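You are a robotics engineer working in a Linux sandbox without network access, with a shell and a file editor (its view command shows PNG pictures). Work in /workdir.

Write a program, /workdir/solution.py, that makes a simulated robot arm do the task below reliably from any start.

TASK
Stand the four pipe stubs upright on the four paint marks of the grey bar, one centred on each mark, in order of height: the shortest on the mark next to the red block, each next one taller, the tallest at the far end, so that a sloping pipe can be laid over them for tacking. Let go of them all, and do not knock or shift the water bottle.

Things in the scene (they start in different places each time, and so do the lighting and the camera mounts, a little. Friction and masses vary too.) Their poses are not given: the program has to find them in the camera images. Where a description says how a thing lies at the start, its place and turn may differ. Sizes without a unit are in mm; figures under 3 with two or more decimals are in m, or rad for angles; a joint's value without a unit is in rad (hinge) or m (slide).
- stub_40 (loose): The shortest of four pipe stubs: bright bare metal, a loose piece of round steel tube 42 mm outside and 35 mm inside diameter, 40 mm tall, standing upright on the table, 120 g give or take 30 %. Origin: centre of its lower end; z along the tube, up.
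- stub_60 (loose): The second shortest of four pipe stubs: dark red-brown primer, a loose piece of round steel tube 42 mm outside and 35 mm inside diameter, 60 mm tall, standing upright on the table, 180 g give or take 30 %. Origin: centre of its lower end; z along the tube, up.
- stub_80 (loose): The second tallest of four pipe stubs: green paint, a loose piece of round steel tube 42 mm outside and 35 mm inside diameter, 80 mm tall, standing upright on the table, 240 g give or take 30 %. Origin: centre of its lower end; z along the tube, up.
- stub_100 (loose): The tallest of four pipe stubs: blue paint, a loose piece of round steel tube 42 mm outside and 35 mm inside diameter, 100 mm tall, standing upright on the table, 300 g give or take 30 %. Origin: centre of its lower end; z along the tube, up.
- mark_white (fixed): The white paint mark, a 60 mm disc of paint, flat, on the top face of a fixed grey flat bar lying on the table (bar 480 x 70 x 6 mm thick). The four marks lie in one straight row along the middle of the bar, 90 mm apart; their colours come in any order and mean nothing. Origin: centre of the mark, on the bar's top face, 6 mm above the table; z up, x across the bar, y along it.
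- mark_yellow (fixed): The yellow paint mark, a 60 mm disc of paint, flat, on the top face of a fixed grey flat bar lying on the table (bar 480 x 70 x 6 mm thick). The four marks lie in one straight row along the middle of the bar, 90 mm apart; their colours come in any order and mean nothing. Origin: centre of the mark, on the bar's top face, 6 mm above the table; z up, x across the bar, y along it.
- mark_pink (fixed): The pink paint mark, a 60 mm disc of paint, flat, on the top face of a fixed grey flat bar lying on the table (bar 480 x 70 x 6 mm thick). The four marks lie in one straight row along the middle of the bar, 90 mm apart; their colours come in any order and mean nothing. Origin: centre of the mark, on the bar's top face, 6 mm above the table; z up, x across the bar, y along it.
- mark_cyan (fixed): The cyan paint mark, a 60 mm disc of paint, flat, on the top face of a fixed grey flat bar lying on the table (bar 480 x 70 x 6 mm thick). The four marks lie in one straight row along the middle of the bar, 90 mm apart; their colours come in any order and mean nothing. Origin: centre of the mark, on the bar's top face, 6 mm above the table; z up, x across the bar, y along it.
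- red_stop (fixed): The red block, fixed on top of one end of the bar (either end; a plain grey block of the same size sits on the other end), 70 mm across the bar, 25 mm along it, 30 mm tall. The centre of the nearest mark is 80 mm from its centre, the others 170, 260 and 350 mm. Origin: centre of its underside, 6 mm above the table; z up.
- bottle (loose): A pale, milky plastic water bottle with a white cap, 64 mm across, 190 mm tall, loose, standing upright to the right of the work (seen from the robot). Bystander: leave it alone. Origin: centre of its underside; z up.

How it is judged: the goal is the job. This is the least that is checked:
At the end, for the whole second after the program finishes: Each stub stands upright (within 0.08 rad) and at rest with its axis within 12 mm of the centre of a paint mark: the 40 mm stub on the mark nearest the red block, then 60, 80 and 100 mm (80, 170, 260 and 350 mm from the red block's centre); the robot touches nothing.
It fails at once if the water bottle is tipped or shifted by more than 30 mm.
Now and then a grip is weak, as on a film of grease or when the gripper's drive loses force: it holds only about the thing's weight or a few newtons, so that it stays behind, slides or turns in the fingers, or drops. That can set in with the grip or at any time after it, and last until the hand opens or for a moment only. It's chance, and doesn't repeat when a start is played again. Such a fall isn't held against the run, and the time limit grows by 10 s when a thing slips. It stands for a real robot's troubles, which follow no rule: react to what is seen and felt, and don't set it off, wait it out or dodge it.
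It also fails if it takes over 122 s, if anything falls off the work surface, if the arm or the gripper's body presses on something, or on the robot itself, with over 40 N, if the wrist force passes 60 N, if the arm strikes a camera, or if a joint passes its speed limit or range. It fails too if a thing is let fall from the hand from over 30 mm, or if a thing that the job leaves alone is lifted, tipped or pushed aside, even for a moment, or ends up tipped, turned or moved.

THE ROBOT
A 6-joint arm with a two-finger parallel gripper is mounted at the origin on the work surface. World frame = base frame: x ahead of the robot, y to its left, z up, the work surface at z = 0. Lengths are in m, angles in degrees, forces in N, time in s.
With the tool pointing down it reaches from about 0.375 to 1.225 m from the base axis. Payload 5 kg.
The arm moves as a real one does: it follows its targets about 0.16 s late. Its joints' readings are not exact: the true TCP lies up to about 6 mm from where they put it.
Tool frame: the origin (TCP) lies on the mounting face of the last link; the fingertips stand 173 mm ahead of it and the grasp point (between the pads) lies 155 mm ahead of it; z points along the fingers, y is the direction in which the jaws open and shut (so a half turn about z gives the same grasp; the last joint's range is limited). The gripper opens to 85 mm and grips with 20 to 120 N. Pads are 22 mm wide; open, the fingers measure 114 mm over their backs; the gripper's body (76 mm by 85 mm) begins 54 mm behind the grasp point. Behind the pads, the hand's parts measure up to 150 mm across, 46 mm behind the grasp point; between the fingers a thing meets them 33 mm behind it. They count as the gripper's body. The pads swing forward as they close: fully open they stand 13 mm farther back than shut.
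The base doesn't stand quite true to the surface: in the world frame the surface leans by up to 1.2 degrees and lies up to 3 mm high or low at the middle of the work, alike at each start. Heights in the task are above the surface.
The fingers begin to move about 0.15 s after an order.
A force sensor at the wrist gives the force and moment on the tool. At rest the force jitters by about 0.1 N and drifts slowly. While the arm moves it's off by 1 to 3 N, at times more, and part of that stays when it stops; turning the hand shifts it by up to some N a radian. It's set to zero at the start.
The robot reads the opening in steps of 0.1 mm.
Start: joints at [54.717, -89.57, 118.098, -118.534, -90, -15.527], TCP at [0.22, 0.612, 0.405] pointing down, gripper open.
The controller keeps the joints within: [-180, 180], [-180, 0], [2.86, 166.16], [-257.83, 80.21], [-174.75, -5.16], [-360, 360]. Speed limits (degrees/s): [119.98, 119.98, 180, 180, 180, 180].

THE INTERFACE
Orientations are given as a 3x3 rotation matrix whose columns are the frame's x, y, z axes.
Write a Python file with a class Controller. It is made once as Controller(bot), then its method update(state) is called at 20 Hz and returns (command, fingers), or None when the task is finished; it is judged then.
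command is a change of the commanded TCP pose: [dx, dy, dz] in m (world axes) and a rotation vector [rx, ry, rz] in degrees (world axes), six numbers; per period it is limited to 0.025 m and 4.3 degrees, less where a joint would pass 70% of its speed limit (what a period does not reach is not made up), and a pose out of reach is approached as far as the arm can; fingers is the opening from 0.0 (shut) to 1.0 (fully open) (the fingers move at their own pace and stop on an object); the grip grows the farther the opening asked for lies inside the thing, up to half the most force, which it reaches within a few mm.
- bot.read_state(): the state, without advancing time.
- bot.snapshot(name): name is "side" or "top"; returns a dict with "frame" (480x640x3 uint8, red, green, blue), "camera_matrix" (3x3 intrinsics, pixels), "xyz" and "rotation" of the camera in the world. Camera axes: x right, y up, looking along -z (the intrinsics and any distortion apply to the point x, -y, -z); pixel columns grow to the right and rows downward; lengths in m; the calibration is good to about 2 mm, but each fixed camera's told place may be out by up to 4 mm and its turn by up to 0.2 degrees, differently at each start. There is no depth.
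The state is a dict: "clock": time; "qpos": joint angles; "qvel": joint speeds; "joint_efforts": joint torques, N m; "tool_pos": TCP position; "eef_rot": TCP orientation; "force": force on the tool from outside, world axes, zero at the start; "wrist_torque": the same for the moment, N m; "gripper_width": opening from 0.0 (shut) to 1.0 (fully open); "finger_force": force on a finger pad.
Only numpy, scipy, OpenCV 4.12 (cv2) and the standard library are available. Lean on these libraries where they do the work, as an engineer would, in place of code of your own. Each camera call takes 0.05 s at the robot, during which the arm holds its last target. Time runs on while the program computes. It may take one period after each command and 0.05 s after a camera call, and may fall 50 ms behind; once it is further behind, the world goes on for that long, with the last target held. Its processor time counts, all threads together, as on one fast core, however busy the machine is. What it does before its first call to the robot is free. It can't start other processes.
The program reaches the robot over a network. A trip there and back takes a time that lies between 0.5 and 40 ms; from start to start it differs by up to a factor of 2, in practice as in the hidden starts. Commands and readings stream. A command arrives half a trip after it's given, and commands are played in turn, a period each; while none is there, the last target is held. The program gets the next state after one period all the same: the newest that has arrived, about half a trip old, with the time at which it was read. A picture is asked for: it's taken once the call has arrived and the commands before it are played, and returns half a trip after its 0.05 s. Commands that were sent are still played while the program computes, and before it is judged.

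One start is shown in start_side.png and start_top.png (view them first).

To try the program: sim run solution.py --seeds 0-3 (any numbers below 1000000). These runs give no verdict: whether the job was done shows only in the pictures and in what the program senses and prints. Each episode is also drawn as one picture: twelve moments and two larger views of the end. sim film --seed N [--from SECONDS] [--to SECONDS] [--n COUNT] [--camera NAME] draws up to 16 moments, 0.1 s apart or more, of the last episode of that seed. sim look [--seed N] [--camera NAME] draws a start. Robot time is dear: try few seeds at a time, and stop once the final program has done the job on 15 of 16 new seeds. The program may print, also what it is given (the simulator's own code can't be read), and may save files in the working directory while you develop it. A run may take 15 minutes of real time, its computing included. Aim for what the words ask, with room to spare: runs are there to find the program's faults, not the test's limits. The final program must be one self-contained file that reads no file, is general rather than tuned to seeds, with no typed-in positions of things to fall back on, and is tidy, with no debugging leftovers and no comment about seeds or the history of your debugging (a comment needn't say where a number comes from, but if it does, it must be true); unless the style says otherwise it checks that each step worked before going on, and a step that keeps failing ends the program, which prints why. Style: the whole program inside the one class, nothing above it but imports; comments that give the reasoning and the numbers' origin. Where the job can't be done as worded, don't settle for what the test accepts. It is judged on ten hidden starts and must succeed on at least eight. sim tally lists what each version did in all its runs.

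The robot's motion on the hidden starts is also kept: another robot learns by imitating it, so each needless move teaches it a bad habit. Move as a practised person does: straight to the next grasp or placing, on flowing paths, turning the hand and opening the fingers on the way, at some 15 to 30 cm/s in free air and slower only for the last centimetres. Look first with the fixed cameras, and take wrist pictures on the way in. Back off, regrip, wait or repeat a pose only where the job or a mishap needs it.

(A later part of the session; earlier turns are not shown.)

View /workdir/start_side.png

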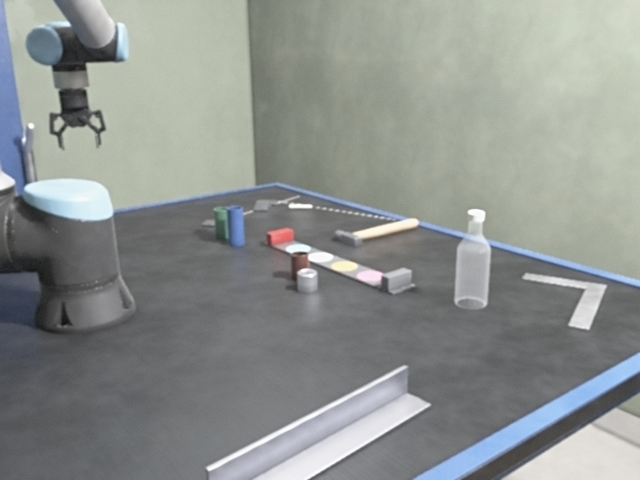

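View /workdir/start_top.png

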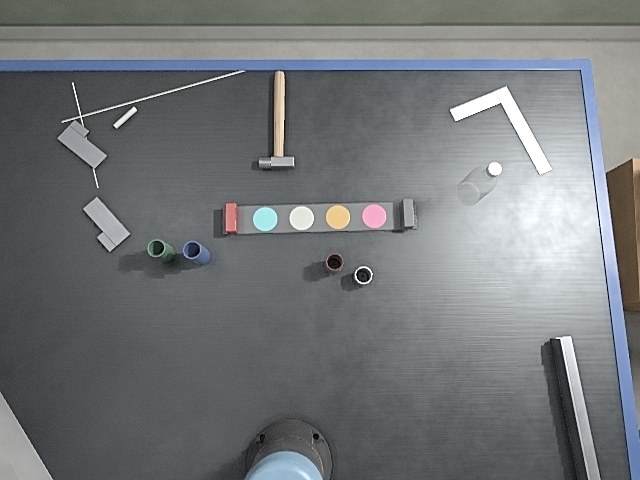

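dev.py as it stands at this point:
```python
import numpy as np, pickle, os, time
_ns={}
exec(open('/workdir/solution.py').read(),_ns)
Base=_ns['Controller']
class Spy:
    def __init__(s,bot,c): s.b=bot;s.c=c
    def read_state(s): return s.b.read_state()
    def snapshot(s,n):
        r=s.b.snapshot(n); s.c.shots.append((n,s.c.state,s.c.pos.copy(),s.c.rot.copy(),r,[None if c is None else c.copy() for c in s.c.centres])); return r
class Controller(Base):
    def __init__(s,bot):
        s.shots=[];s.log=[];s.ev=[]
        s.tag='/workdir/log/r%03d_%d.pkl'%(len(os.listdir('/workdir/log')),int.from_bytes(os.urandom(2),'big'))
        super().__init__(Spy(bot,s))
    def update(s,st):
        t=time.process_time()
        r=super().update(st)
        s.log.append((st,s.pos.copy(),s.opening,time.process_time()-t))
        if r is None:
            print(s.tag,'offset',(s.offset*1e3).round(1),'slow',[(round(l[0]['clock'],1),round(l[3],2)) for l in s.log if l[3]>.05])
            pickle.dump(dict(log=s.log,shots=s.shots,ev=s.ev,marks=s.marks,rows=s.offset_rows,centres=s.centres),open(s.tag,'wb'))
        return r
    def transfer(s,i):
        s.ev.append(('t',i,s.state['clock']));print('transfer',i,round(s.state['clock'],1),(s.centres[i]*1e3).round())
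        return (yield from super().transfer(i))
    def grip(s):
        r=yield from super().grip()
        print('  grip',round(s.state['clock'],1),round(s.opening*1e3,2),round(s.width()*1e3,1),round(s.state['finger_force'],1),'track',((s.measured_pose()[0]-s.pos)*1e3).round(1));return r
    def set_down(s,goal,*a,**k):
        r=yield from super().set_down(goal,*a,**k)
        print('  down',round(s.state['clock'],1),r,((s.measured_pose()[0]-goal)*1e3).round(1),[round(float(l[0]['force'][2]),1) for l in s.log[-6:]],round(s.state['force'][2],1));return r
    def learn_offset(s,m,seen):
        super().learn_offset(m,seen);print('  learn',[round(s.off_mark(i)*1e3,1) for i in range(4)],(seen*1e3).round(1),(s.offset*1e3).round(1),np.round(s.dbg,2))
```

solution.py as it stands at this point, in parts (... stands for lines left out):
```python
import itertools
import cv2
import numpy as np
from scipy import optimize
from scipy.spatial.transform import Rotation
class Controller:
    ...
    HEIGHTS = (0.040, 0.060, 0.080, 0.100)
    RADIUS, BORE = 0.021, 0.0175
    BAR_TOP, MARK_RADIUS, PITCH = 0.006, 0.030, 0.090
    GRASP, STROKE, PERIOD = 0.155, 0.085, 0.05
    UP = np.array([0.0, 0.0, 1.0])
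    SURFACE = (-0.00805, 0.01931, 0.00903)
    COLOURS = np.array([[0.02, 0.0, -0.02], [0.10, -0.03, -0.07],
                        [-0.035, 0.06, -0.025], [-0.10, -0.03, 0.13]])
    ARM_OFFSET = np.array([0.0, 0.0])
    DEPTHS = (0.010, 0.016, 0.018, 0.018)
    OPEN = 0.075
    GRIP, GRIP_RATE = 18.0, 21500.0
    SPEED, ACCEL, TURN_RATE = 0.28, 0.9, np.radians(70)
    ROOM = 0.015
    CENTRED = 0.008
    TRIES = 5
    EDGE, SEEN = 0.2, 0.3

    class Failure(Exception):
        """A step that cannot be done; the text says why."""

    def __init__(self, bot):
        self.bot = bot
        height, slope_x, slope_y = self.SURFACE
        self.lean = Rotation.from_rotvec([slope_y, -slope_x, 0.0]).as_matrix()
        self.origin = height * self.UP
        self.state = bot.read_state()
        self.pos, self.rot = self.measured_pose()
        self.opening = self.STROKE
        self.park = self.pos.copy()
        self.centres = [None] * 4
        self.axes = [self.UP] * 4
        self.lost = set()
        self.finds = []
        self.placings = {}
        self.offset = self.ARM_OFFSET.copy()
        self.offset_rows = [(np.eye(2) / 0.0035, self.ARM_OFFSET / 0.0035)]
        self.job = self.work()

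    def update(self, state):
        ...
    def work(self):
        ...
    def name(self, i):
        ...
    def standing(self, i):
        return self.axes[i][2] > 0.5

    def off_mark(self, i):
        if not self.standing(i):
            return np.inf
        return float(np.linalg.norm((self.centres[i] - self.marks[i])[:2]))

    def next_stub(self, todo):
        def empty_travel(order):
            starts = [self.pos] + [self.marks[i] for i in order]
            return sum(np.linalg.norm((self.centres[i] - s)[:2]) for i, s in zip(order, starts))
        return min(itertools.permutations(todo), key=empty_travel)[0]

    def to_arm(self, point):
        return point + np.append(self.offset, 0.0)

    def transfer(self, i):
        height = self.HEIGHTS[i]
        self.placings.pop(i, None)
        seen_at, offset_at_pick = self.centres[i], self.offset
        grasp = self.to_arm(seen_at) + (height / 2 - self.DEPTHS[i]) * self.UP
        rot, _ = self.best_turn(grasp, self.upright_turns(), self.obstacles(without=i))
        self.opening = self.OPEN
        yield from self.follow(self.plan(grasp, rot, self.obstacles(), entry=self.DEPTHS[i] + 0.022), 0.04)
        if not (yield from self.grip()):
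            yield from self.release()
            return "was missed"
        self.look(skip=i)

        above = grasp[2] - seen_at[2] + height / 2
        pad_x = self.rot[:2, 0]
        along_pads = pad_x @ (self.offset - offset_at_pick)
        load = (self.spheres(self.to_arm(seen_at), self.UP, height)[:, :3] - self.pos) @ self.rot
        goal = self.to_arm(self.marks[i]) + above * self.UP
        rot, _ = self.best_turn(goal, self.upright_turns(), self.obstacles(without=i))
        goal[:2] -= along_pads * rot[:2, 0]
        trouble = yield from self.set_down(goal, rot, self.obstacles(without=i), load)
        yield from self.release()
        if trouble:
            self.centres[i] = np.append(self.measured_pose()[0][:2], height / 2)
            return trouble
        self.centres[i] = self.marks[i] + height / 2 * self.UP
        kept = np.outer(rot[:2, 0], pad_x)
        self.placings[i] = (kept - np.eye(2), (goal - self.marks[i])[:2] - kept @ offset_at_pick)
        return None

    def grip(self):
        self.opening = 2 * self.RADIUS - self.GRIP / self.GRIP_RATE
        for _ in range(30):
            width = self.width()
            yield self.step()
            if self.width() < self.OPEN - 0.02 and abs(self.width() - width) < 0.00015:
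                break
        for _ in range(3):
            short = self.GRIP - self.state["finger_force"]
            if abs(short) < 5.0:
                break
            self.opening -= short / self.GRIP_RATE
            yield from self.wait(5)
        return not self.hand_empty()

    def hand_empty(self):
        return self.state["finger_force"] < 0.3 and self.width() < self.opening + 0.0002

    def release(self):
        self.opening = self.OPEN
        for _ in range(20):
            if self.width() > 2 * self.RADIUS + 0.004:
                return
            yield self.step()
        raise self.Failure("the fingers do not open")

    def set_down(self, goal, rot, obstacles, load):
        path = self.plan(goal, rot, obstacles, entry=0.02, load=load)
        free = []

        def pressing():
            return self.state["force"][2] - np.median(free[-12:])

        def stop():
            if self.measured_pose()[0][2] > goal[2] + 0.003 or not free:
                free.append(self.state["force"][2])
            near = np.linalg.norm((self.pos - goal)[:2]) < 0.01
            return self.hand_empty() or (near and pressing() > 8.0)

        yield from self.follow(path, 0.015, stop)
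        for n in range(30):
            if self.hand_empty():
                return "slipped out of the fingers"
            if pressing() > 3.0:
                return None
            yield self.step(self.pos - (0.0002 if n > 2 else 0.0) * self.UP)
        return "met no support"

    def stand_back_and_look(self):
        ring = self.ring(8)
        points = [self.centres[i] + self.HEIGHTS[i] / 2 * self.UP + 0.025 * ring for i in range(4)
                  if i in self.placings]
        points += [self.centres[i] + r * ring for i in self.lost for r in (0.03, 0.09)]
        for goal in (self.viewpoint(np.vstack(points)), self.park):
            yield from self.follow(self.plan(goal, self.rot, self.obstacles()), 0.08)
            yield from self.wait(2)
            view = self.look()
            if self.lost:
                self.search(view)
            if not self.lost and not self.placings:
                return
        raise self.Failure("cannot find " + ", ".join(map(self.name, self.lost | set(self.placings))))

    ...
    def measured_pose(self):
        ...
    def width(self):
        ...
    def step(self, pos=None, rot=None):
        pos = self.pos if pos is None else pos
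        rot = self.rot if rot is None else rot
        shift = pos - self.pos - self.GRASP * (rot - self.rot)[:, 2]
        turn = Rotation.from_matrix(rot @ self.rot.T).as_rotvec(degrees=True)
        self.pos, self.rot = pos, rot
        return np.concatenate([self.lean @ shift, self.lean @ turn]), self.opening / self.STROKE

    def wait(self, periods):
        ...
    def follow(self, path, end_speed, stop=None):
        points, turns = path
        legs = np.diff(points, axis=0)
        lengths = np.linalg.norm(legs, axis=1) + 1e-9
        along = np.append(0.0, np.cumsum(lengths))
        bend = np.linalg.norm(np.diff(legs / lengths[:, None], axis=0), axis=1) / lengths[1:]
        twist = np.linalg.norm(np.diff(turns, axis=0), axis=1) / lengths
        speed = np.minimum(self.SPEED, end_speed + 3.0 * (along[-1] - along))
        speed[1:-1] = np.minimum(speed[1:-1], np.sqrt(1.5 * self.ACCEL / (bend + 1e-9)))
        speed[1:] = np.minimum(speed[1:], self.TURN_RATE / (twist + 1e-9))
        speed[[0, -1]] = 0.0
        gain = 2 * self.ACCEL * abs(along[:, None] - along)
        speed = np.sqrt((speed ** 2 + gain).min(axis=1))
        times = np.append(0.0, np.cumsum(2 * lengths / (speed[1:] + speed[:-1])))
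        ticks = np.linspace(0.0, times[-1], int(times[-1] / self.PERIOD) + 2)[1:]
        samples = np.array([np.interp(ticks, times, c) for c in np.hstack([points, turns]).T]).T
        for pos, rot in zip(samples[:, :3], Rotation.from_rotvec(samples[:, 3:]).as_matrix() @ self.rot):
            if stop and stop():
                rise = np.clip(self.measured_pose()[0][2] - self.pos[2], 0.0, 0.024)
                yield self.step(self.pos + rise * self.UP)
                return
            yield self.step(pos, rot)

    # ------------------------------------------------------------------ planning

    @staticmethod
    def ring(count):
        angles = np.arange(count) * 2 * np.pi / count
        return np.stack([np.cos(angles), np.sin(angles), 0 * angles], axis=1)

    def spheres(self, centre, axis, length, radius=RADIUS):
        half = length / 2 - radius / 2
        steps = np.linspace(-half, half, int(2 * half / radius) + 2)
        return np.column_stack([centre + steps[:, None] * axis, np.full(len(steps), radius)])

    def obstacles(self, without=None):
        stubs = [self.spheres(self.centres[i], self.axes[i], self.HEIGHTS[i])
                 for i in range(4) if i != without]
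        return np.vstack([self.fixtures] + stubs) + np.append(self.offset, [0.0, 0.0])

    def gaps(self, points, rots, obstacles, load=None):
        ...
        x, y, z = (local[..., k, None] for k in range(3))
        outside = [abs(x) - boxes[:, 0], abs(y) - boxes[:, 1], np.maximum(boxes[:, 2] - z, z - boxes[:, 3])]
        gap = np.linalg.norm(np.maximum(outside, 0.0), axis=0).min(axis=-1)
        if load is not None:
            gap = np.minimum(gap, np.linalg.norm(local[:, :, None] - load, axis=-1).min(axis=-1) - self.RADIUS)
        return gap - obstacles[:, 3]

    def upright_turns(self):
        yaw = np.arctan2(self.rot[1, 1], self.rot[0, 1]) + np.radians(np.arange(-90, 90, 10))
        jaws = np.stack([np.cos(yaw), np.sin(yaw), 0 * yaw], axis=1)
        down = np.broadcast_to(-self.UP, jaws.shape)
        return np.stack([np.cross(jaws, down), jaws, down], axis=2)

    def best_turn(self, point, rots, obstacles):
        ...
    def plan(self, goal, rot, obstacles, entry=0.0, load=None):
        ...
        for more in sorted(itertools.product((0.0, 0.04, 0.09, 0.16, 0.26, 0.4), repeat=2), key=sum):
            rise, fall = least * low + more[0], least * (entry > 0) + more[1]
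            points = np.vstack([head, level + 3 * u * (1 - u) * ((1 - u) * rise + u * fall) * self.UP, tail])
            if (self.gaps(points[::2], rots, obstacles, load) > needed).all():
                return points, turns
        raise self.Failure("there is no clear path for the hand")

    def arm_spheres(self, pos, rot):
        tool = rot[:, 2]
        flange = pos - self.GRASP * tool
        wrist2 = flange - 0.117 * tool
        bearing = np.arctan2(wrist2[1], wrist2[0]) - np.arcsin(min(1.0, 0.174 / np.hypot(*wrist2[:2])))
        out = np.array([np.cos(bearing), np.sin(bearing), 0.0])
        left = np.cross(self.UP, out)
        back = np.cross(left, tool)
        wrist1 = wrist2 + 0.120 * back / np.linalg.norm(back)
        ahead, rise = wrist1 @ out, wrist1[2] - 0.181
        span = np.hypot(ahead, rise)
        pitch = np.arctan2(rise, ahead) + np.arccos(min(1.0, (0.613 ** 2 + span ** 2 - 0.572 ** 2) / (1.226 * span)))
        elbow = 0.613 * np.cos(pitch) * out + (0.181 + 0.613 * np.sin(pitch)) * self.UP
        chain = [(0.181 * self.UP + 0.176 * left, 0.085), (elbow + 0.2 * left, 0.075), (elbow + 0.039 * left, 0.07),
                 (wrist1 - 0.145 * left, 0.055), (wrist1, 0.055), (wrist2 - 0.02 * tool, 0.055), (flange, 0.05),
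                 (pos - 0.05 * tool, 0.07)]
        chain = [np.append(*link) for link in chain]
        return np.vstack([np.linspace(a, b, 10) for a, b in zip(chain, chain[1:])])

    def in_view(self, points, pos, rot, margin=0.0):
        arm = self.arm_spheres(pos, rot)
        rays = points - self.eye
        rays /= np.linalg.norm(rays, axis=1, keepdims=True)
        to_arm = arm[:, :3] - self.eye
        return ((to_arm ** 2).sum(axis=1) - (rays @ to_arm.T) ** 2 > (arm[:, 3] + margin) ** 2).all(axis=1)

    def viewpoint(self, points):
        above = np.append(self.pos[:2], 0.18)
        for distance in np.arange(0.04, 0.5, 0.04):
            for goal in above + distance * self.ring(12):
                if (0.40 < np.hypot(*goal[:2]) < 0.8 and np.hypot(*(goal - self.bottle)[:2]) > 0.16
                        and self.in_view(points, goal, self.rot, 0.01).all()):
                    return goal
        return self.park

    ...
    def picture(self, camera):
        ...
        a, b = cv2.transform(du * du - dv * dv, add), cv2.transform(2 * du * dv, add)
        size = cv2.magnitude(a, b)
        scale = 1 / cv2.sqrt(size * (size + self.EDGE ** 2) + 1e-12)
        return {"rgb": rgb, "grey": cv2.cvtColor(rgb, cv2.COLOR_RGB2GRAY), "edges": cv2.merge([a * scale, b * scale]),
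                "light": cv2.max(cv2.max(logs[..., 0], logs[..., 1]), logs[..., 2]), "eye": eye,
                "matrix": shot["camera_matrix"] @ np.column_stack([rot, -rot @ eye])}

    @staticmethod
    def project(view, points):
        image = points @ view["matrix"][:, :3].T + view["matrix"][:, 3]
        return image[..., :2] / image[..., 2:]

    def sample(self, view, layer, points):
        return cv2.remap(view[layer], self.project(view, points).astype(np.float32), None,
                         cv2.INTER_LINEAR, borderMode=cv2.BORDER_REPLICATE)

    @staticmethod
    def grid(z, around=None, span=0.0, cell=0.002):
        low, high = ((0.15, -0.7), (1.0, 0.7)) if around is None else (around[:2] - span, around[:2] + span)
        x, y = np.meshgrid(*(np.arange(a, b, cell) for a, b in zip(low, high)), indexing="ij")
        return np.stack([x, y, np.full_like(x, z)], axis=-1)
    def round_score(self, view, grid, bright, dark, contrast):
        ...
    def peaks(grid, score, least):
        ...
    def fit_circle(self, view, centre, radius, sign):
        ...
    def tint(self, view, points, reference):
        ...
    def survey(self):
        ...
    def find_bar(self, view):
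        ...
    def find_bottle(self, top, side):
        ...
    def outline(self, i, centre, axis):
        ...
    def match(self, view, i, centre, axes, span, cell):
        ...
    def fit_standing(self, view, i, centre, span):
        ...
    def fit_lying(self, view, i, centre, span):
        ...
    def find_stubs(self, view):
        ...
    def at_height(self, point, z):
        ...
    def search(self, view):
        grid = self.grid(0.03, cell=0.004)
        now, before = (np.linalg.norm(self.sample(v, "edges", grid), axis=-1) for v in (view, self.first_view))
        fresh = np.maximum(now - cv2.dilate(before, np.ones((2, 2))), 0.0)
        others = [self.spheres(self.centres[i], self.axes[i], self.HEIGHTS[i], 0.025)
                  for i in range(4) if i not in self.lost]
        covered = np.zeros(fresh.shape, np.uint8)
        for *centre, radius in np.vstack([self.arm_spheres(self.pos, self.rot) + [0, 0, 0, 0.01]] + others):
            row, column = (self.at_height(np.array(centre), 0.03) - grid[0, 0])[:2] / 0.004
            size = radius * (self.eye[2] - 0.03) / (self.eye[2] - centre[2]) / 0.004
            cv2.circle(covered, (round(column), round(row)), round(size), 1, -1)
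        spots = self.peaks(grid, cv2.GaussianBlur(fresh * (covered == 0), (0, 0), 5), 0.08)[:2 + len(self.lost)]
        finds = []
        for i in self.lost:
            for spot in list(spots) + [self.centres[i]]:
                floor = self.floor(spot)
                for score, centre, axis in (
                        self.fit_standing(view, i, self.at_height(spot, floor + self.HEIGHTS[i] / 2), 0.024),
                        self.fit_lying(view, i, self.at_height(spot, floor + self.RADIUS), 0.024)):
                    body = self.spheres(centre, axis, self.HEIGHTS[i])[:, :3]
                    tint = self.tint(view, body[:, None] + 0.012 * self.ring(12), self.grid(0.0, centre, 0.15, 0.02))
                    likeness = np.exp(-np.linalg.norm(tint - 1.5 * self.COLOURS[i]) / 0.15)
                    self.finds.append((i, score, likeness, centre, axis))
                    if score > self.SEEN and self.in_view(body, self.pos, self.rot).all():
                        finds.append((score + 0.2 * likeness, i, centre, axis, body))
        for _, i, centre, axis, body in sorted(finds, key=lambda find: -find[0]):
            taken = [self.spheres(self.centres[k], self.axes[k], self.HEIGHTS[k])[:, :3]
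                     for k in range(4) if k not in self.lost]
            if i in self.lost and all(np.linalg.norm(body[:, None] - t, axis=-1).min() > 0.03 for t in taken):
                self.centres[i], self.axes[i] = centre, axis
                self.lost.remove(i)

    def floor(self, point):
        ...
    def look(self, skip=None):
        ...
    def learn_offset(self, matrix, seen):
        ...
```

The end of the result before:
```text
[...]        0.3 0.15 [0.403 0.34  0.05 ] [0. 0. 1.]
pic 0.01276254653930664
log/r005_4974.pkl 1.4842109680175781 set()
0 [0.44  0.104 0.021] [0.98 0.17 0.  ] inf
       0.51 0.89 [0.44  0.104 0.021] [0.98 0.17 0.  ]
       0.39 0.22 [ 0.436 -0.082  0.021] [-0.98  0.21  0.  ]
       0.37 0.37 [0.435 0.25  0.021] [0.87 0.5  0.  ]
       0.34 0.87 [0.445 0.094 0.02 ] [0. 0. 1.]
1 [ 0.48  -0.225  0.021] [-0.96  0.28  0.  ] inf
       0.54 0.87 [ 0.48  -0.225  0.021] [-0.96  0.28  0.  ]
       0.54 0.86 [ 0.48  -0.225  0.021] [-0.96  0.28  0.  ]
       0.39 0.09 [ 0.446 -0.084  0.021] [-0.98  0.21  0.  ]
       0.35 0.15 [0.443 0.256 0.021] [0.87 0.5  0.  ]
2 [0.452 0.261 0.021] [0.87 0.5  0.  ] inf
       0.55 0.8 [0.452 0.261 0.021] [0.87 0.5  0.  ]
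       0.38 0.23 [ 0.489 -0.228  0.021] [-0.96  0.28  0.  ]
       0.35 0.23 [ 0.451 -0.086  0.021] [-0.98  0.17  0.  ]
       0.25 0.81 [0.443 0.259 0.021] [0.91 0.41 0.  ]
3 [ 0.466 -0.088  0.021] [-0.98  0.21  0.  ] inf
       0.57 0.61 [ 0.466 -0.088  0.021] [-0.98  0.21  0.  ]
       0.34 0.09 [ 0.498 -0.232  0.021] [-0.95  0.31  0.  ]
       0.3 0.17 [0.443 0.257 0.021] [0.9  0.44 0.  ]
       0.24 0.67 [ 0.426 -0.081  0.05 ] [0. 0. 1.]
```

```bash
cd /workdir; python3 - <<'E'
s=open('solution.py').read()
def rep(a,b,new):
    global s
    i=s.index(a);j=s.index(b,i);s=s[:i]+new+s[j:]
s=s.replace("EDGE, SEEN = 0.2, 0.3","EDGE, SEEN = 0.2, 0.42")
s=s.replace('''        self.pos, self.rot = self.measured_pose()
''','''        self.pos, self.rot = self.measured_pose()
        self.angles = np.array([np.arctan2(-self.rot[0, 1], self.rot[1, 1]), 0.0])
''')
rep('    def next_stub','    def to_arm','''    def body(self, i):
        return self.spheres(self.centres[i], self.axes[i], self.HEIGHTS[i])

    def next_stub(self, todo):
        def blocked(i):
            return any(np.hypot(*(self.body(k)[:, :2] - self.marks[i, :2]).T).min() < 0.055 for k in todo if k != i)

        def cost(order):
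            starts = [self.pos] + [self.marks[i] for i in order]
            return 10 * blocked(order[0]) + sum(np.linalg.norm((self.centres[i] - s)[:2]) for i, s in zip(order, starts))
        return min(itertools.permutations(todo), key=cost)[0]

''')
rep('    def transfer','    def hand_empty','''    def transfer(self, i):
        height, upright = self.HEIGHTS[i], self.standing(i)
        self.placings.pop(i, None)
        offset_at_pick = self.offset
        self.opening = self.OPEN
        grasp, angles = self.choose_grasp(i)
        entry = self.DEPTHS[i] + 0.022 if upright else 0.055
        yield from self.follow(self.plan(grasp, angles, self.obstacles(), entry), 0.04)
        if not (yield from self.grip()):
            return "could not be gripped"
        self.look(skip=i)

        pad_x = self.rot[:2, 0]
        held = (self.to_arm(self.centres[i]) - self.pos) @ self.rot * [1, 0, 1]
        load = self.spheres(held, self.axes[i] @ self.rot, height)[:, :3]
        spot, goal, angles = self.choose_placing(i, held, load)
        lift, doubt = (0.025, 0.0) if upright else (0.065, 0.003)
        goal = goal + doubt * self.UP
        trouble = yield from self.set_down(self.plan(goal, angles, self.obstacles(without=i), 0.03, load, lift))
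        self.centres[i], self.axes[i] = spot + height / 2 * self.UP, self.UP
        if trouble:
            self.centres[i][:2] = self.measured_pose()[0][:2]
        yield from self.release()
        kept = np.outer(self.rot[:2, 0], pad_x)
        if not trouble:
            self.placings[i] = (kept - np.eye(2), (goal - spot)[:2] - kept @ offset_at_pick) if upright and spot is not None else None
        return trouble

    def grip(self):
        for _ in range(2):
            self.opening = 2 * self.RADIUS - 0.0015
            while self.opening > 2 * self.RADIUS - 0.005:
                for n in range(30):
                    width = self.width()
                    yield self.step()
                    still = abs(self.width() - width) < 0.0002
                    if still and self.width() < 0.05 and self.state["finger_force"] > 0.6 * self.GRIP:
                        return True
                    if still and n > 6:
                        break
                self.opening -= 0.001
            missed = self.hand_empty() or self.width() < 2 * self.RADIUS - 0.003
            yield from self.release()
            if missed:
                break
        return False

''')
rep('    def set_down','    def stand_back','''    def set_down(self, path):
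        goal = path[-1, :3]
        free = []

        def pressing():
            return self.state["force"][2] - np.median(free[-12:])

        def watch():
            if self.measured_pose()[0][2] > goal[2] + 0.003 or not free:
                free.append(self.state["force"][2])
            excess = self.state["finger_force"] - self.GRIP
            if len(free) % 8 == 0 and excess > 4.0:
                self.opening += min(excess, 25.0) / self.GRIP_RATE
            near = np.linalg.norm((self.pos - goal)[:2]) < 0.01
            return self.hand_empty() or (near and pressing() > 8.0)

        yield from self.follow(path, 0.015, watch)
        for n in range(50):
            if self.hand_empty():
                return "slipped out of the fingers"
            if pressing() > 3.0:
                return None
            yield self.step(self.pos - (0.0002 if n > 2 else 0.0) * self.UP)
        return "met no support"

''')
rep('        for goal in (self.viewpoint','            yield from self.wait(2)','''        level = self.angles * [1, 0]
        for goal in (self.viewpoint(np.vstack(points), self.rotation(level)), self.park):
            yield from self.follow(self.plan(goal, level, self.obstacles()), 0.08)
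''')
s=s.replace('''    def viewpoint(self, points):''','''    def viewpoint(self, points, rot):''').replace("self.in_view(points, goal, self.rot, 0.01)","self.in_view(points, goal, rot, 0.01)")
rep('    def step(','        shift = pos','''    @staticmethod
    def rotation(angles):
        return Rotation.from_euler("ZY", angles).as_matrix() * [-1, 1, -1]

    def step(self, pos=None, angles=None):
        pos = self.pos if pos is None else pos
        self.angles = self.angles if angles is None else angles
        rot = self.rotation(self.angles)
''')
s=s.replace("points, turns = path\n","points, turns = path[:, :3], path[:, 3:]\n")
rep('        samples = np.array','            if stop and','''        for pose in np.array([np.interp(ticks, times, column) for column in path.T]).T:
''')
s=s.replace("yield self.step(pos, rot)","yield self.step(pose[:3], pose[3:])")
rep('        stubs = [self.spheres','        return np.vstack([self.fixtures]','''        stubs = [self.body(i) for i in range(4) if i != without]
''')
rep('    def upright_turns','    def arm_spheres','''    def choose_grasp(self, i):
        centre, axis, half = self.to_arm(self.centres[i]), self.axes[i], self.HEIGHTS[i] / 2
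        if self.standing(i):
            point = centre + (half - self.DEPTHS[i]) * self.UP
            poses = [[*point, self.angles[0] + turn, 0.0] for turn in np.radians(np.arange(-90, 90, 10))]
        else:
            poses = []
            for end in (axis, -axis):
                point = centre + (half - self.DEPTHS[i] - 0.003) * end + 0.005 * self.UP
                turn = np.arctan2(end[1], end[0]) - self.angles[0]
                for flip, pitch in ((0.0, np.pi / 4), (np.pi, -np.pi / 4)):
                    poses.append([*point, self.angles[0] + (turn + flip + np.pi) % (2 * np.pi) - np.pi, pitch])
        pose = self.best_pose(np.array(poses), self.obstacles(without=i), -0.005)
        if pose is None:
            raise self.Failure(f"the hand cannot get at {self.name(i)}")
        return pose[:3], pose[3:]

    def choose_placing(self, i, held, load):
        reach = 90 if self.standing(i) else 180
        angles = np.array([[self.angles[0] + turn, -self.angles[1]] for turn in np.radians(np.arange(-reach, reach, 10))])
        spare = (self.centres[i] * [1, 1, 0] + r * ray for r in (0.05, 0.1, 0.15, 0.2) for ray in self.ring(8))
        for spot in itertools.chain([self.marks[i]], filter(self.bare, spare)):
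            points = self.to_arm(spot) + self.HEIGHTS[i] / 2 * self.UP - self.rotation(angles) @ held
            pose = self.best_pose(np.hstack([points, angles]), self.obstacles(without=i), 0.006, load)
            if pose is not None:
                return spot, pose[:3], pose[3:]
        raise self.Failure(f"there is no room to stand {self.name(i)}")

    def bare(self, spot):
        edges = self.sample(self.first_view, "edges", self.grid(0.0, spot, 0.04))
        return 0.42 < np.linalg.norm(spot) < 0.8 and np.mean(np.linalg.norm(edges, axis=-1) > 0.3) < 0.02

    def best_pose(self, poses, obstacles, least_room, load=None):
        rots = self.rotation(poses[:, 3:])
        room = self.gaps(poses[:, :3], rots, obstacles, load).min(axis=1)
        turns = poses[:, 3] - self.angles[0]
        for k in np.argsort(0.004 * abs(turns) - np.minimum(room, 0.022)):
            if room[k] < least_room or abs(self.state["qpos"][5] - np.degrees(turns[k])) > 270:
                continue
            arm = self.arm_spheres(poses[k, :3], rots[k])[20:60]
            apart = np.linalg.norm(arm[:, None, :3] - obstacles[:, :3], axis=-1) - arm[:, 3:] - obstacles[:, 3]
            wrist_out = np.hypot(*arm[9, :2])
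            if apart.min() > self.ROOM and (arm[:, 2] - arm[:, 3]).min() > 0.04 and 0.21 < wrist_out < 1.05:
                return poses[k]
        return None

    def plan(self, goal, angles, obstacles, entry=0.0, load=None, lift=0.04):
        start, rot = self.pos, self.rotation(angles)
        low = start[2] < 0.15
        leave = lift * low * (self.UP if load is not None else -self.rot[:, 2])
        enter = entry * (self.UP if load is not None else -rot[:, 2])
        first, last = start + leave, goal + enter
        u = np.linspace(0.0, 1.0, 61)[:, None]
        blend = u * u * (3 - 2 * u)
        level = first + blend * (last - first)
        a, b = complex(*first[:2]), complex(*last[:2])
        arc = a * (b / a) ** blend
        for share in np.linspace(0.0, 1.0, 11):
            track = (1 - share) * level[:, :2] + share * np.hstack([arc.real, arc.imag])
            if np.hypot(*track.T).min() > min(0.40, abs(a), abs(b)) - 0.002:
                break
        level[:, :2] = track
        straight = np.linspace(0.0, 1.0, 11)[:, None]
        head = start + straight[:-1] * leave if low else np.empty((0, 3))
        tail = last - straight[1:] * enter if entry else np.empty((0, 3))
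        turns = self.angles + np.pad(blend, ((len(head), len(tail)), (0, 0)), "edge") * (angles - self.angles)
        rots = self.rotation(turns[::2])
        at_ends = self.gaps(np.array([start, goal]), rots[[0, -1]], obstacles, load)
        needed = np.minimum(self.ROOM, at_ends.min(axis=0) - 0.003)
        least = min(0.05, 0.3 * np.linalg.norm(last - first))
        best = (-np.inf, None)
        for more in sorted(itertools.product((0.0, 0.04, 0.09, 0.16, 0.26, 0.4), repeat=2), key=sum):
            rise, fall = least * low + more[0], least * (entry > 0) + more[1]
            points = np.vstack([head, level + 3 * u * (1 - u) * ((1 - u) * rise + u * fall) * self.UP, tail])
            spare = (self.gaps(points[::2], rots, obstacles, load) - needed).min()
            if spare > best[0] + 0.001 or spare > 0:
                best = (spare, np.hstack([points, turns]))
            if spare > 0:
                break
        if best[0] < -self.ROOM:
            raise self.Failure("there is no clear path for the hand")
        return best[1]

''')
s=s.replace("finds.append((score + 0.2 * likeness, i,","moved = min(0.15, np.linalg.norm(centre - self.centres[i]))\n                        finds.append((score + 0.2 * likeness - 0.7 * moved, i,")
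open('solution.py','w').write(s)
d=open('dev.py').read()
d=d.replace("def set_down(s,goal,*a,**k):\n        r=yield from super().set_down(goal,*a,**k)","def set_down(s,path):\n        goal=path[-1,:3];r=yield from super().set_down(path)").replace("round(s.state['force'][2],1));return r","round(s.state['force'][2],1),'F',round(s.state['finger_force']),np.degrees(s.angles).round());return r")
d+='''    def search(s,v):
        s.finds=[];l=set(s.lost);super().search(v)
        for i in l: print('  search',i,i in s.lost,s.centres[i].round(3),s.axes[i].round(2),[(round(float(x[1]),2),round(float(x[2]),2)) for x in sorted([x for x in s.finds if x[0]==i],key=lambda x:-x[1])[:4]])
'''
open('dev.py','w').write(d)
E
sim run dev.py --seeds 1-8
```

```text
seed 1: ran (28.46 s)
  peaks (forces smoothed over 0.04 s; joint_speed as a share of its limit): {'wrist_N': 8.63, 'joint_speed': 0.31}
  printed:
    transfer 0 0.0 [458. 183.  20.]
      grip 3.2 40.5 40.7 11.3 track [0.1 0.  0.1]
      down 5.5 None [-0.1 -0.   0.1] [-1.3, -1.5, -0.9, -1.2, -1.4, -1.2] 3.0 F 12 [-110.    0.]
    transfer 2 5.8 [465.  45.  40.]
      grip 8.1 40.5 40.8 18.2 track [ 0.1 -0.   0.1]
      learn [1.1, 481.7, 214.8, 133.4] [-0.5 -1. ] [ 0.1 -0. ] 0.6
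      down 10.6 None [-0.1  0.   0.2] [-2.0, -1.9, -1.9, -1.4, -1.9, -2.0] 1.9 F 19 [-130.    0.]
    transfer 3 10.8 [575. -33.  50.]
      grip 12.8 40.5 41.4 40.9 track [ 0.2 -0.1  0.2]
      down 13.5 slipped out of the fingers [-90.5  58.   42.3] [-0.9, -0.3, -0.7, -0.5, 0.7, 0.0] 0.9 F 0 [-130.    0.]
    13.7 s: the 100 mm stub slipped out of the fingers
      learn [1.1, 481.7, 3.6, 107.4] [-3.6 -1. ] [ 0.6 -2. ] 0.6
      search 3 False [ 0.573 -0.032  0.05 ] [0. 0. 1.] [(0.72, 0.87), (0.26, 0.33)]
    transfer 1 15.1 [ 315. -269.   30.]
      grip 17.9 40.5 41.0 23.8 track [ 0.1 -0.2  0.2]
      down 21.4 None [-0.   0.   0.1] [-1.7, -2.0, -1.8, -1.8, -1.5, 1.1] 2.6 F 18 [-120.    0.]
    transfer 3 21.7 [571. -31.  50.]
      grip 23.7 40.5 41.2 36.1 track [ 0.2 -0.1  0.2]
      down 25.8 None [-0.1  0.   0.2] [-3.2, -3.7, -3.2, -3.3, -3.3, -1.7] 2.4 F 14 [-120.    0.]
      learn [1.1, 1.5, 4.0, 0.0] [-1.1  2.5] [ 0.8 -2.2] 0.62
      learn [1.1, 1.5, 2.7, 1.1] [-0.8 -0.3] [ 0.5 -2.1] 0.45
    Done; mm off the marks: [1.1, 1.5, 2.7, 1.1]
    /workdir/log/r007_33872.pkl offset [ 0.5 -2.1] slow [(0.0, 0.44), (3.2, 0.06), (8.1, 0.07), (12.8, 0.06), (15.1, 0.1), (17.9, 0.1), (23.7, 0.06), (27.1, 0.07)]
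seed 2: ran (29.25 s, 0.06 s of it while the program computed)
  peaks (forces smoothed over 0.04 s; joint_speed as a share of its limit): {'wrist_N': 8.74, 'joint_speed': 0.29}
  printed:
    transfer 3 0.0 [359. 275.  50.]
      grip 2.9 40.5 41.0 21.1 track [0.1 0.  0.1]
      down 5.5 None [-0.2 -0.   0.1] [-3.2, -3.1, -2.9, -2.9, -2.6, -2.9] 1.7 F 21 [-110.    0.]
    transfer 1 5.8 [485. 161.  30.]
      grip 8.0 40.5 40.8 15.3 track [0.1 0.  0.1]
      learn [270.0, 193.6, 177.9, 9.9] [ 8.5 -5. ] [-7.7  2.8] 0.57
      down 10.3 None [-0.1  0.   0.1] [-1.1, -1.4, -1.4, -1.5, -1.6, -1.7] 2.3 F 16 [-110.    0.]
    transfer 0 10.6 [ 513. -293.   20.]
      grip 13.4 40.5 41.2 35.5 track [ 0.2 -0.3  0.3]
      learn [270.0, 3.5, 177.9, 9.9] [ 8.2 -6.3] [-8.4  3. ] 0.56
      down 16.0 None [-0.   0.   0.2] [-1.4, -1.3, -1.2, -1.5, -1.3, 0.1] 3.0 F 16 [-90.   0.]
    transfer 2 16.2 [510.  25.  40.]
      grip 18.3 40.5 41.2 39.3 track [ 0.3 -0.1  0.3]
      learn [1.5, 3.5, 178.0, 10.5] [8.4 1.5] [-8.4  3. ] 0.72
      down 20.4 None [-0.1  0.   0.2] [-2.6, -2.4, -2.5, -2.7, -2.3, -2.6] 2.0 F 15 [-90.   0.]
    transfer 3 20.7 [677. 216.  56.]
      grip 22.6 40.5 41.4 40.6 track [0.2 0.  0.3]
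      down 24.1 None [-0.2 -0.   0.2] [-2.5, -2.6, -2.4, -2.9, -2.8, -3.0] 2.3 F 15 [-90.   0.]
      learn [1.5, 3.8, 0.0, 1.4] [ 9.4 -1. ] [-8.8  2.5] 0.56
      search 2 True [0.653 0.131 0.046] [0. 0. 1.] [(0.38, 0.82), (0.38, 0.82), (0.31, 0.47), (0.3, 0.66)]
      search 2 True [0.653 0.131 0.046] [0. 0. 1.] [(0.37, 0.78), (0.37, 0.8), (0.32, 0.48), (0.29, 0.23)]
    Giving up at 27.9 s: cannot find the 80 mm stub
    /workdir/log/r007_7066.pkl offset [-8.8  2.5] slow [(0.0, 0.58), (2.9, 0.06), (8.0, 0.07), (18.3, 0.06), (25.7, 0.41), (27.9, 0.34)]
seed 3: ran (24.3 s, 0.06 s of it while the program computed)
  peaks (forces smoothed over 0.04 s; joint_speed as a share of its limit): {'wrist_N': 10.76, 'joint_speed': 0.27}
  printed:
    transfer 0 0.0 [395. 375.  20.]
      grip 2.7 40.5 41.2 36.6 track [0.3 0.1 0.3]
      down 6.2 None [-0.1  0.   0.1] [-2.1, -1.9, -1.6, -1.8, -2.0, -0.2] 2.6 F 16 [-110.    0.]
    transfer 1 6.5 [ 490. -329.   30.]
      grip 8.9 40.5 41.0 23.3 track [ 0.1 -0.1  0.2]
      learn [7.6, 329.2, 207.3, 241.7] [ 3. -7.] [-4.1  1.5] 0.76
      down 11.8 None [-0.  0.  0.] [-2.2, -1.9, -1.8, -1.9, -2.1, 0.4] 2.5 F 20 [-110.    0.]
    transfer 3 12.0 [478. -43.  50.]
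      grip 14.1 40.5 41.4 44.7 track [ 0.3 -0.1  0.3]
      down 16.6 None [-0.1  0.   0.2] [-2.3, -2.6, -2.5, -2.4, -2.7, -2.8] 1.7 F 14 [-110.    0.]
    transfer 2 16.8 [416.  69.  40.]
      grip 19.2 40.5 41.4 42.7 track [ 0.3 -0.1  0.3]
      learn [7.6, 1.8, 208.3, 0.0] [ 5.6 -0.5] [-4.6  1.6] 0.53
      learn [7.6, 1.8, 208.3, 2.2] [ 6.1 -2.5] [-5.1  1.8] 0.6
      down 21.4 None [-0.2  0.   0.2] [-3.2, -3.2, -3.1, -2.9, -3.3, -2.9] 1.9 F 15 [-110.    0.]
      learn [7.6, 1.8, 2.0, 2.2] [ 5.1 -3.8] [-5.3  1.9] 0.66
    Done; mm off the marks: [7.6, 1.8, 2.0, 2.2]
    /workdir/log/r007_12101.pkl offset [-5.3  1.9] slow [(0.0, 0.57), (2.7, 0.06), (8.9, 0.07), (14.1, 0.06), (19.2, 0.06)]
seed 4: ran (24.32 s, 0.07 s of it while the program computed)
  peaks (forces smoothed over 0.04 s; joint_speed as a share of its limit): {'wrist_N': 9.25, 'joint_speed': 0.25}
  printed:
    transfer 2 0.0 [449. 260.  40.]
      grip 3.1 40.5 41.4 44.6 track [0.3 0.1 0.3]
      down 6.0 None [-0.2  0.1  0.2] [-2.2, -2.0, -2.0, -2.2, -2.4, -2.4] 0.6 F 14 [-110.    0.]
    transfer 3 6.2 [473. -92.  50.]
      grip 8.4 40.5 41.1 31.2 track [ 0.2 -0.1  0.2]
      down 10.6 None [-0.2  0.1  0.2] [-4.0, -4.0, -3.8, -3.7, -3.5, -3.7] 2.3 F 14 [-110.    0.]
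    transfer 1 10.8 [ 457. -245.   30.]
      grip 13.2 40.5 41.2 37.8 track [ 0.2 -0.2  0.3]
      learn [243.9, 353.9, 4.0, 0.0] [ 0.5 -4. ] [-1.4  0.5] 0.73
      learn [243.9, 353.9, 4.0, 1.0] [ 0. -1.] [-0.9  0.3] 0.64
      down 16.2 None [-0.1  0.   0.2] [-1.1, -1.4, -1.5, -1.6, -1.4, -1.1] 1.6 F 15 [-110.    0.]
    transfer 0 16.4 [435. 100.  20.]
      grip 18.8 40.5 41.1 29.8 track [ 0.3 -0.   0.2]
      learn [243.9, 1.8, 4.0, 1.0] [2.4 0.7] [-1.2  0.4] 0.58
      down 21.3 None [-0.   0.   0.2] [-1.4, -1.5, -1.4, -1.2, -1.1, 0.4] 2.9 F 16 [-110.    0.]
      learn [3.0, 1.8, 4.0, 1.0] [ 1.7 -3.4] [-1.6  0.6] 0.68
    Done; mm off the marks: [3.0, 1.8, 4.0, 0.5]
    /workdir/log/r007_19981.pkl offset [-1.6  0.6] slow [(0.0, 0.53), (3.1, 0.05), (8.4, 0.05), (18.8, 0.07)]
seed 5: ran (24.5 s, 0.05 s of it while the program computed)
  peaks (forces smoothed over 0.04 s; joint_speed as a share of its limit): {'wrist_N': 9.2, 'joint_speed': 0.25}
  printed:
    transfer 3 0.0 [511. 202.  50.]
      grip 3.3 40.5 41.4 44.5 track [0.3 0.  0.3]
      down 6.3 None [-0.1  0.   0.2] [-2.8, -2.9, -2.6, -2.8, -2.9, -2.1] 2.1 F 14 [-110.    0.]
    transfer 2 6.5 [ 538. -324.   40.]
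      grip 8.8 40.5 41.4 43.3 track [ 0.2 -0.2  0.3]
      learn [283.9, 180.2, 278.7, 4.6] [ 1.  -4.5] [-2.   0.7] 0.53
      down 11.7 None [-0.2  0.1  0.1] [-3.1, -2.6, -2.5, -2.7, -2.7, -2.5] 0.8 F 15 [-110.    0.]
    transfer 0 11.9 [449. -74.  20.]
      grip 14.2 40.5 41.2 33.8 track [ 0.3 -0.2  0.2]
      learn [283.9, 180.2, 3.4, 4.6] [5.  0.8] [-3.   1.1] 0.65
      down 16.8 None [0.  0.  0.2] [-1.0, -1.3, -0.8, -0.7, -0.9, 0.9] 3.3 F 16 [-110.    0.]
    transfer 1 17.1 [476.  31.  30.]
      grip 19.4 40.5 40.8 12.1 track [ 0.1 -0.   0.1]
      learn [2.1, 180.2, 3.4, 4.5] [ 3.5 -3.1] [-3.3  1.2] 0.75
      down 21.6 None [-0.1  0.   0.1] [-1.6, -1.6, -1.4, -2.0, -2.1, 1.2] 3.1 F 13 [-110.    0.]
      learn [2.1, 2.5, 2.7, 4.5] [ 2.8 -3.7] [-3.4  1.2] 0.52
    Done; mm off the marks: [2.1, 2.5, 2.7, 4.5]
    /workdir/log/r009_34361.pkl offset [-3.4  1.2] slow [(0.0, 0.41), (19.4, 0.06), (23.1, 0.06)]
seed 6: ran (29.89 s, 0.12 s of it while the program computed)
  peaks (forces smoothed over 0.04 s; joint_speed as a share of its limit): {'wrist_N': 11.03, 'joint_speed': 0.28}
  printed:
    transfer 1 0.0 [521. 366.  30.]
      grip 3.1 40.5 41.1 31.3 track [0.2 0.1 0.2]
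      down 6.6 None [-0.  -0.   0.1] [-1.8, -1.7, -1.9, -1.9, -2.1, 1.1] 2.9 F 14 [-110.    0.]
    transfer 3 6.8 [ 398. -278.   50.]
      grip 9.2 40.5 41.4 44.4 track [ 0.2 -0.2  0.3]
      learn [459.9, 3.6, 192.7, 335.4] [ 2. -3.] [-2.3  0.8] 0.66
      down 9.7 slipped out of the fingers [-176.6 -278.    40.4] [-1.7, -2.1, -1.1, -2.4, -1.7, -1.2] -0.3 F 0 [-110.    0.]
    10.0 s: the 100 mm stub slipped out of the fingers
      search 3 False [ 0.402 -0.274  0.05 ] [0. 0. 1.] [(0.7, 0.63), (0.21, 0.38), (0.21, 0.16), (0.2, 0.17)]
    transfer 2 11.2 [ 413. -189.   40.]
      grip 13.1 40.5 41.4 43.8 track [ 0.2 -0.3  0.3]
      down 15.3 None [-0.1  0.1  0.2] [-1.7, -1.7, -1.6, -1.9, -1.8, -1.7] 1.7 F 14 [-110.    0.]
    transfer 0 15.6 [494. 188.  20.]
      grip 18.1 40.5 41.1 27.5 track [0.2 0.  0.2]
      learn [459.9, 3.6, 1.1, 329.7] [ 3.3 -0.3] [-2.6  0.9] 0.68
      down 21.5 None [-0.1  0.   0.3] [-1.4, -1.6, -1.3, -1.2, -1.1, -1.1] 3.9 F 16 [-110.    0.]
    transfer 3 21.7 [ 402. -274.   50.]
      grip 24.2 39.5 40.3 38.9 track [ 0.1 -0.2  0.2]
      learn [2.5, 3.6, 1.1, 329.7] [ 2.1 -3.4] [-2.7  1. ] 0.62
      down 27.1 None [-0.1  0.1  0. ] [-2.6, -2.6, -2.3, -2.8, -3.0, -1.3] 1.9 F 19 [-110.    0.]
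      learn [2.7, 3.6, 0.7, 2.1] [3.2 1. ] [-2.7  1. ] 0.62
    Done; mm off the marks: [2.7, 3.6, 0.7, 2.1]
    /workdir/log/r009_56007.pkl offset [-2.7  1. ] slow [(0.0, 0.51), (9.2, 0.06), (11.2, 0.17), (13.1, 0.06), (18.1, 0.05), (24.2, 0.07), (28.5, 0.07)]
seed 7: ran (25.59 s)
  peaks (forces smoothed over 0.04 s; joint_speed as a share of its limit): {'wrist_N': 8.77, 'joint_speed': 0.3}
  printed:
    transfer 1 0.0 [390. 179.  30.]
      grip 3.2 40.5 41.1 26.7 track [0.2 0.  0.2]
      down 6.0 None [-0.1  0.   0.1] [-1.7, -1.9, -1.1, -1.4, -1.2, -1.4] 2.2 F 14 [-110.    0.]
    transfer 3 6.2 [454. -99.  50.]
      grip 8.7 40.5 41.1 27.3 track [ 0.1 -0.1  0.2]
      learn [123.8, 3.9, 398.0, 188.4] [ 3.  -2.5] [-2.9  1. ] 0.54
      down 11.0 None [-0.1  0.1  0.1] [-2.0, -2.1, -2.0, -1.9, -2.2, 0.6] 2.2 F 13 [-110.    0.]
    transfer 2 11.2 [ 512. -401.   40.]
      grip 14.5 39.5 40.3 38.2 track [ 0.1 -0.1  0.2]
      learn [123.8, 3.9, 398.0, 0.5] [ 2.9 -0.5] [-2.8  1. ] 0.66
      down 18.0 None [-0.1  0.  -0.1] [-2.3, -2.6, -2.8, -2.4, -2.3, -2.1] 1.1 F 20 [-140.    0.]
    transfer 0 18.3 [566.  85.  20.]
      grip 20.4 40.5 40.8 12.2 track [ 0.1 -0.   0.1]
      learn [123.8, 3.9, 3.5, 0.5] [ 4.9 -2.8] [-2.5  3.1] 0.67
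      down 22.5 None [-0.1  0.   0.2] [-1.0, -1.1, -0.8, -1.1, -0.8, -1.1] 2.7 F 13 [-130.    0.]
      learn [1.1, 3.9, 3.5, 0.5] [ 1.6 -4.5] [-2.4  3.5] 0.69
    Done; mm off the marks: [1.1, 4.3, 3.5, 0.5]
    /workdir/log/r010_6300.pkl offset [-2.4  3.5] slow [(0.0, 0.46), (8.7, 0.06), (14.5, 0.05), (20.4, 0.06), (24.2, 0.06)]
seed 8: ran (27.15 s)
  peaks (forces smoothed over 0.04 s; joint_speed as a share of its limit): {'wrist_N': 9.99, 'joint_speed': 0.28}
  printed:
    transfer 0 0.0 [354. 256.  20.]
      grip 2.9 40.5 41.2 35.5 track [0.3 0.1 0.3]
      down 5.8 None [-0.1  0.   0.2] [-1.0, -0.9, -1.0, -1.1, -1.3, -1.1] 2.1 F 16 [-110.    0.]
    transfer 2 6.1 [432. -63.  40.]
      grip 8.6 39.5 40.3 39.0 track [ 0.2 -0.1  0.2]
      learn [6.9, 135.8, 311.4, 473.7] [ 3.5 -6. ] [-4.2  1.5] 0.74
      down 11.4 None [-0.1  0.   0.1] [-2.5, -2.4, -2.3, -2.2, -2.3, -2.3] 1.8 F 19 [-110.    0.]
    transfer 1 11.7 [486.  70.  30.]
      grip 13.8 40.5 40.8 12.0 track [ 0.1 -0.   0.1]
      down 15.9 None [-0.1  0.   0.1] [-1.9, -2.3, -2.3, -2.1, -2.1, -1.9] 2.7 F 12 [-110.    0.]
    transfer 3 16.2 [ 505. -181.   50.]
      grip 18.9 40.5 41.4 44.6 track [ 0.2 -0.2  0.3]
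      learn [6.9, 1.5, 0.0, 473.7] [ 5.7 -1.5] [-4.8  1.7] 0.48
      learn [6.9, 1.5, 3.0, 473.7] [ 7.2 -1. ] [-5.4  2. ] 0.6
      down 22.3 None [-0.2 -0.   0.2] [-3.0, -2.8, -2.7, -2.4, -2.3, -2.6] 0.5 F 14 [-110.    0.]
      learn [7.4, 1.1, 3.0, 3.6] [7.4 1. ] [-5.6  2. ] 0.64
      search 1 True [0.618 0.105 0.036] [0. 0. 1.] [(0.4, 0.7), (0.39, 0.71), (0.3, 0.51), (0.29, 0.51)]
    Giving up at 25.7 s: cannot find the 60 mm stub
    /workdir/log/r012_35857.pkl offset [-5.6  2. ] slow [(0.0, 0.34), (8.6, 0.06), (13.8, 0.06), (18.9, 0.08), (23.8, 0.06), (25.7, 0.18)]
seed 1 drawn, picture: /workdir/pics/film_30_1.png
seed 2 drawn, picture: /workdir/pics/film_30_2.png
seed 3 drawn, picture: /workdir/pics/film_30_3.png
seed 4 drawn, picture: /workdir/pics/film_30_4.png
seed 5 drawn, picture: /workdir/pics/film_30_5.png
seed 6 drawn, picture: /workdir/pics/film_30_6.png
seed 7 drawn, picture: /workdir/pics/film_30_7.png
seed 8 drawn, picture: /workdir/pics/film_30_8.png
8 run
```

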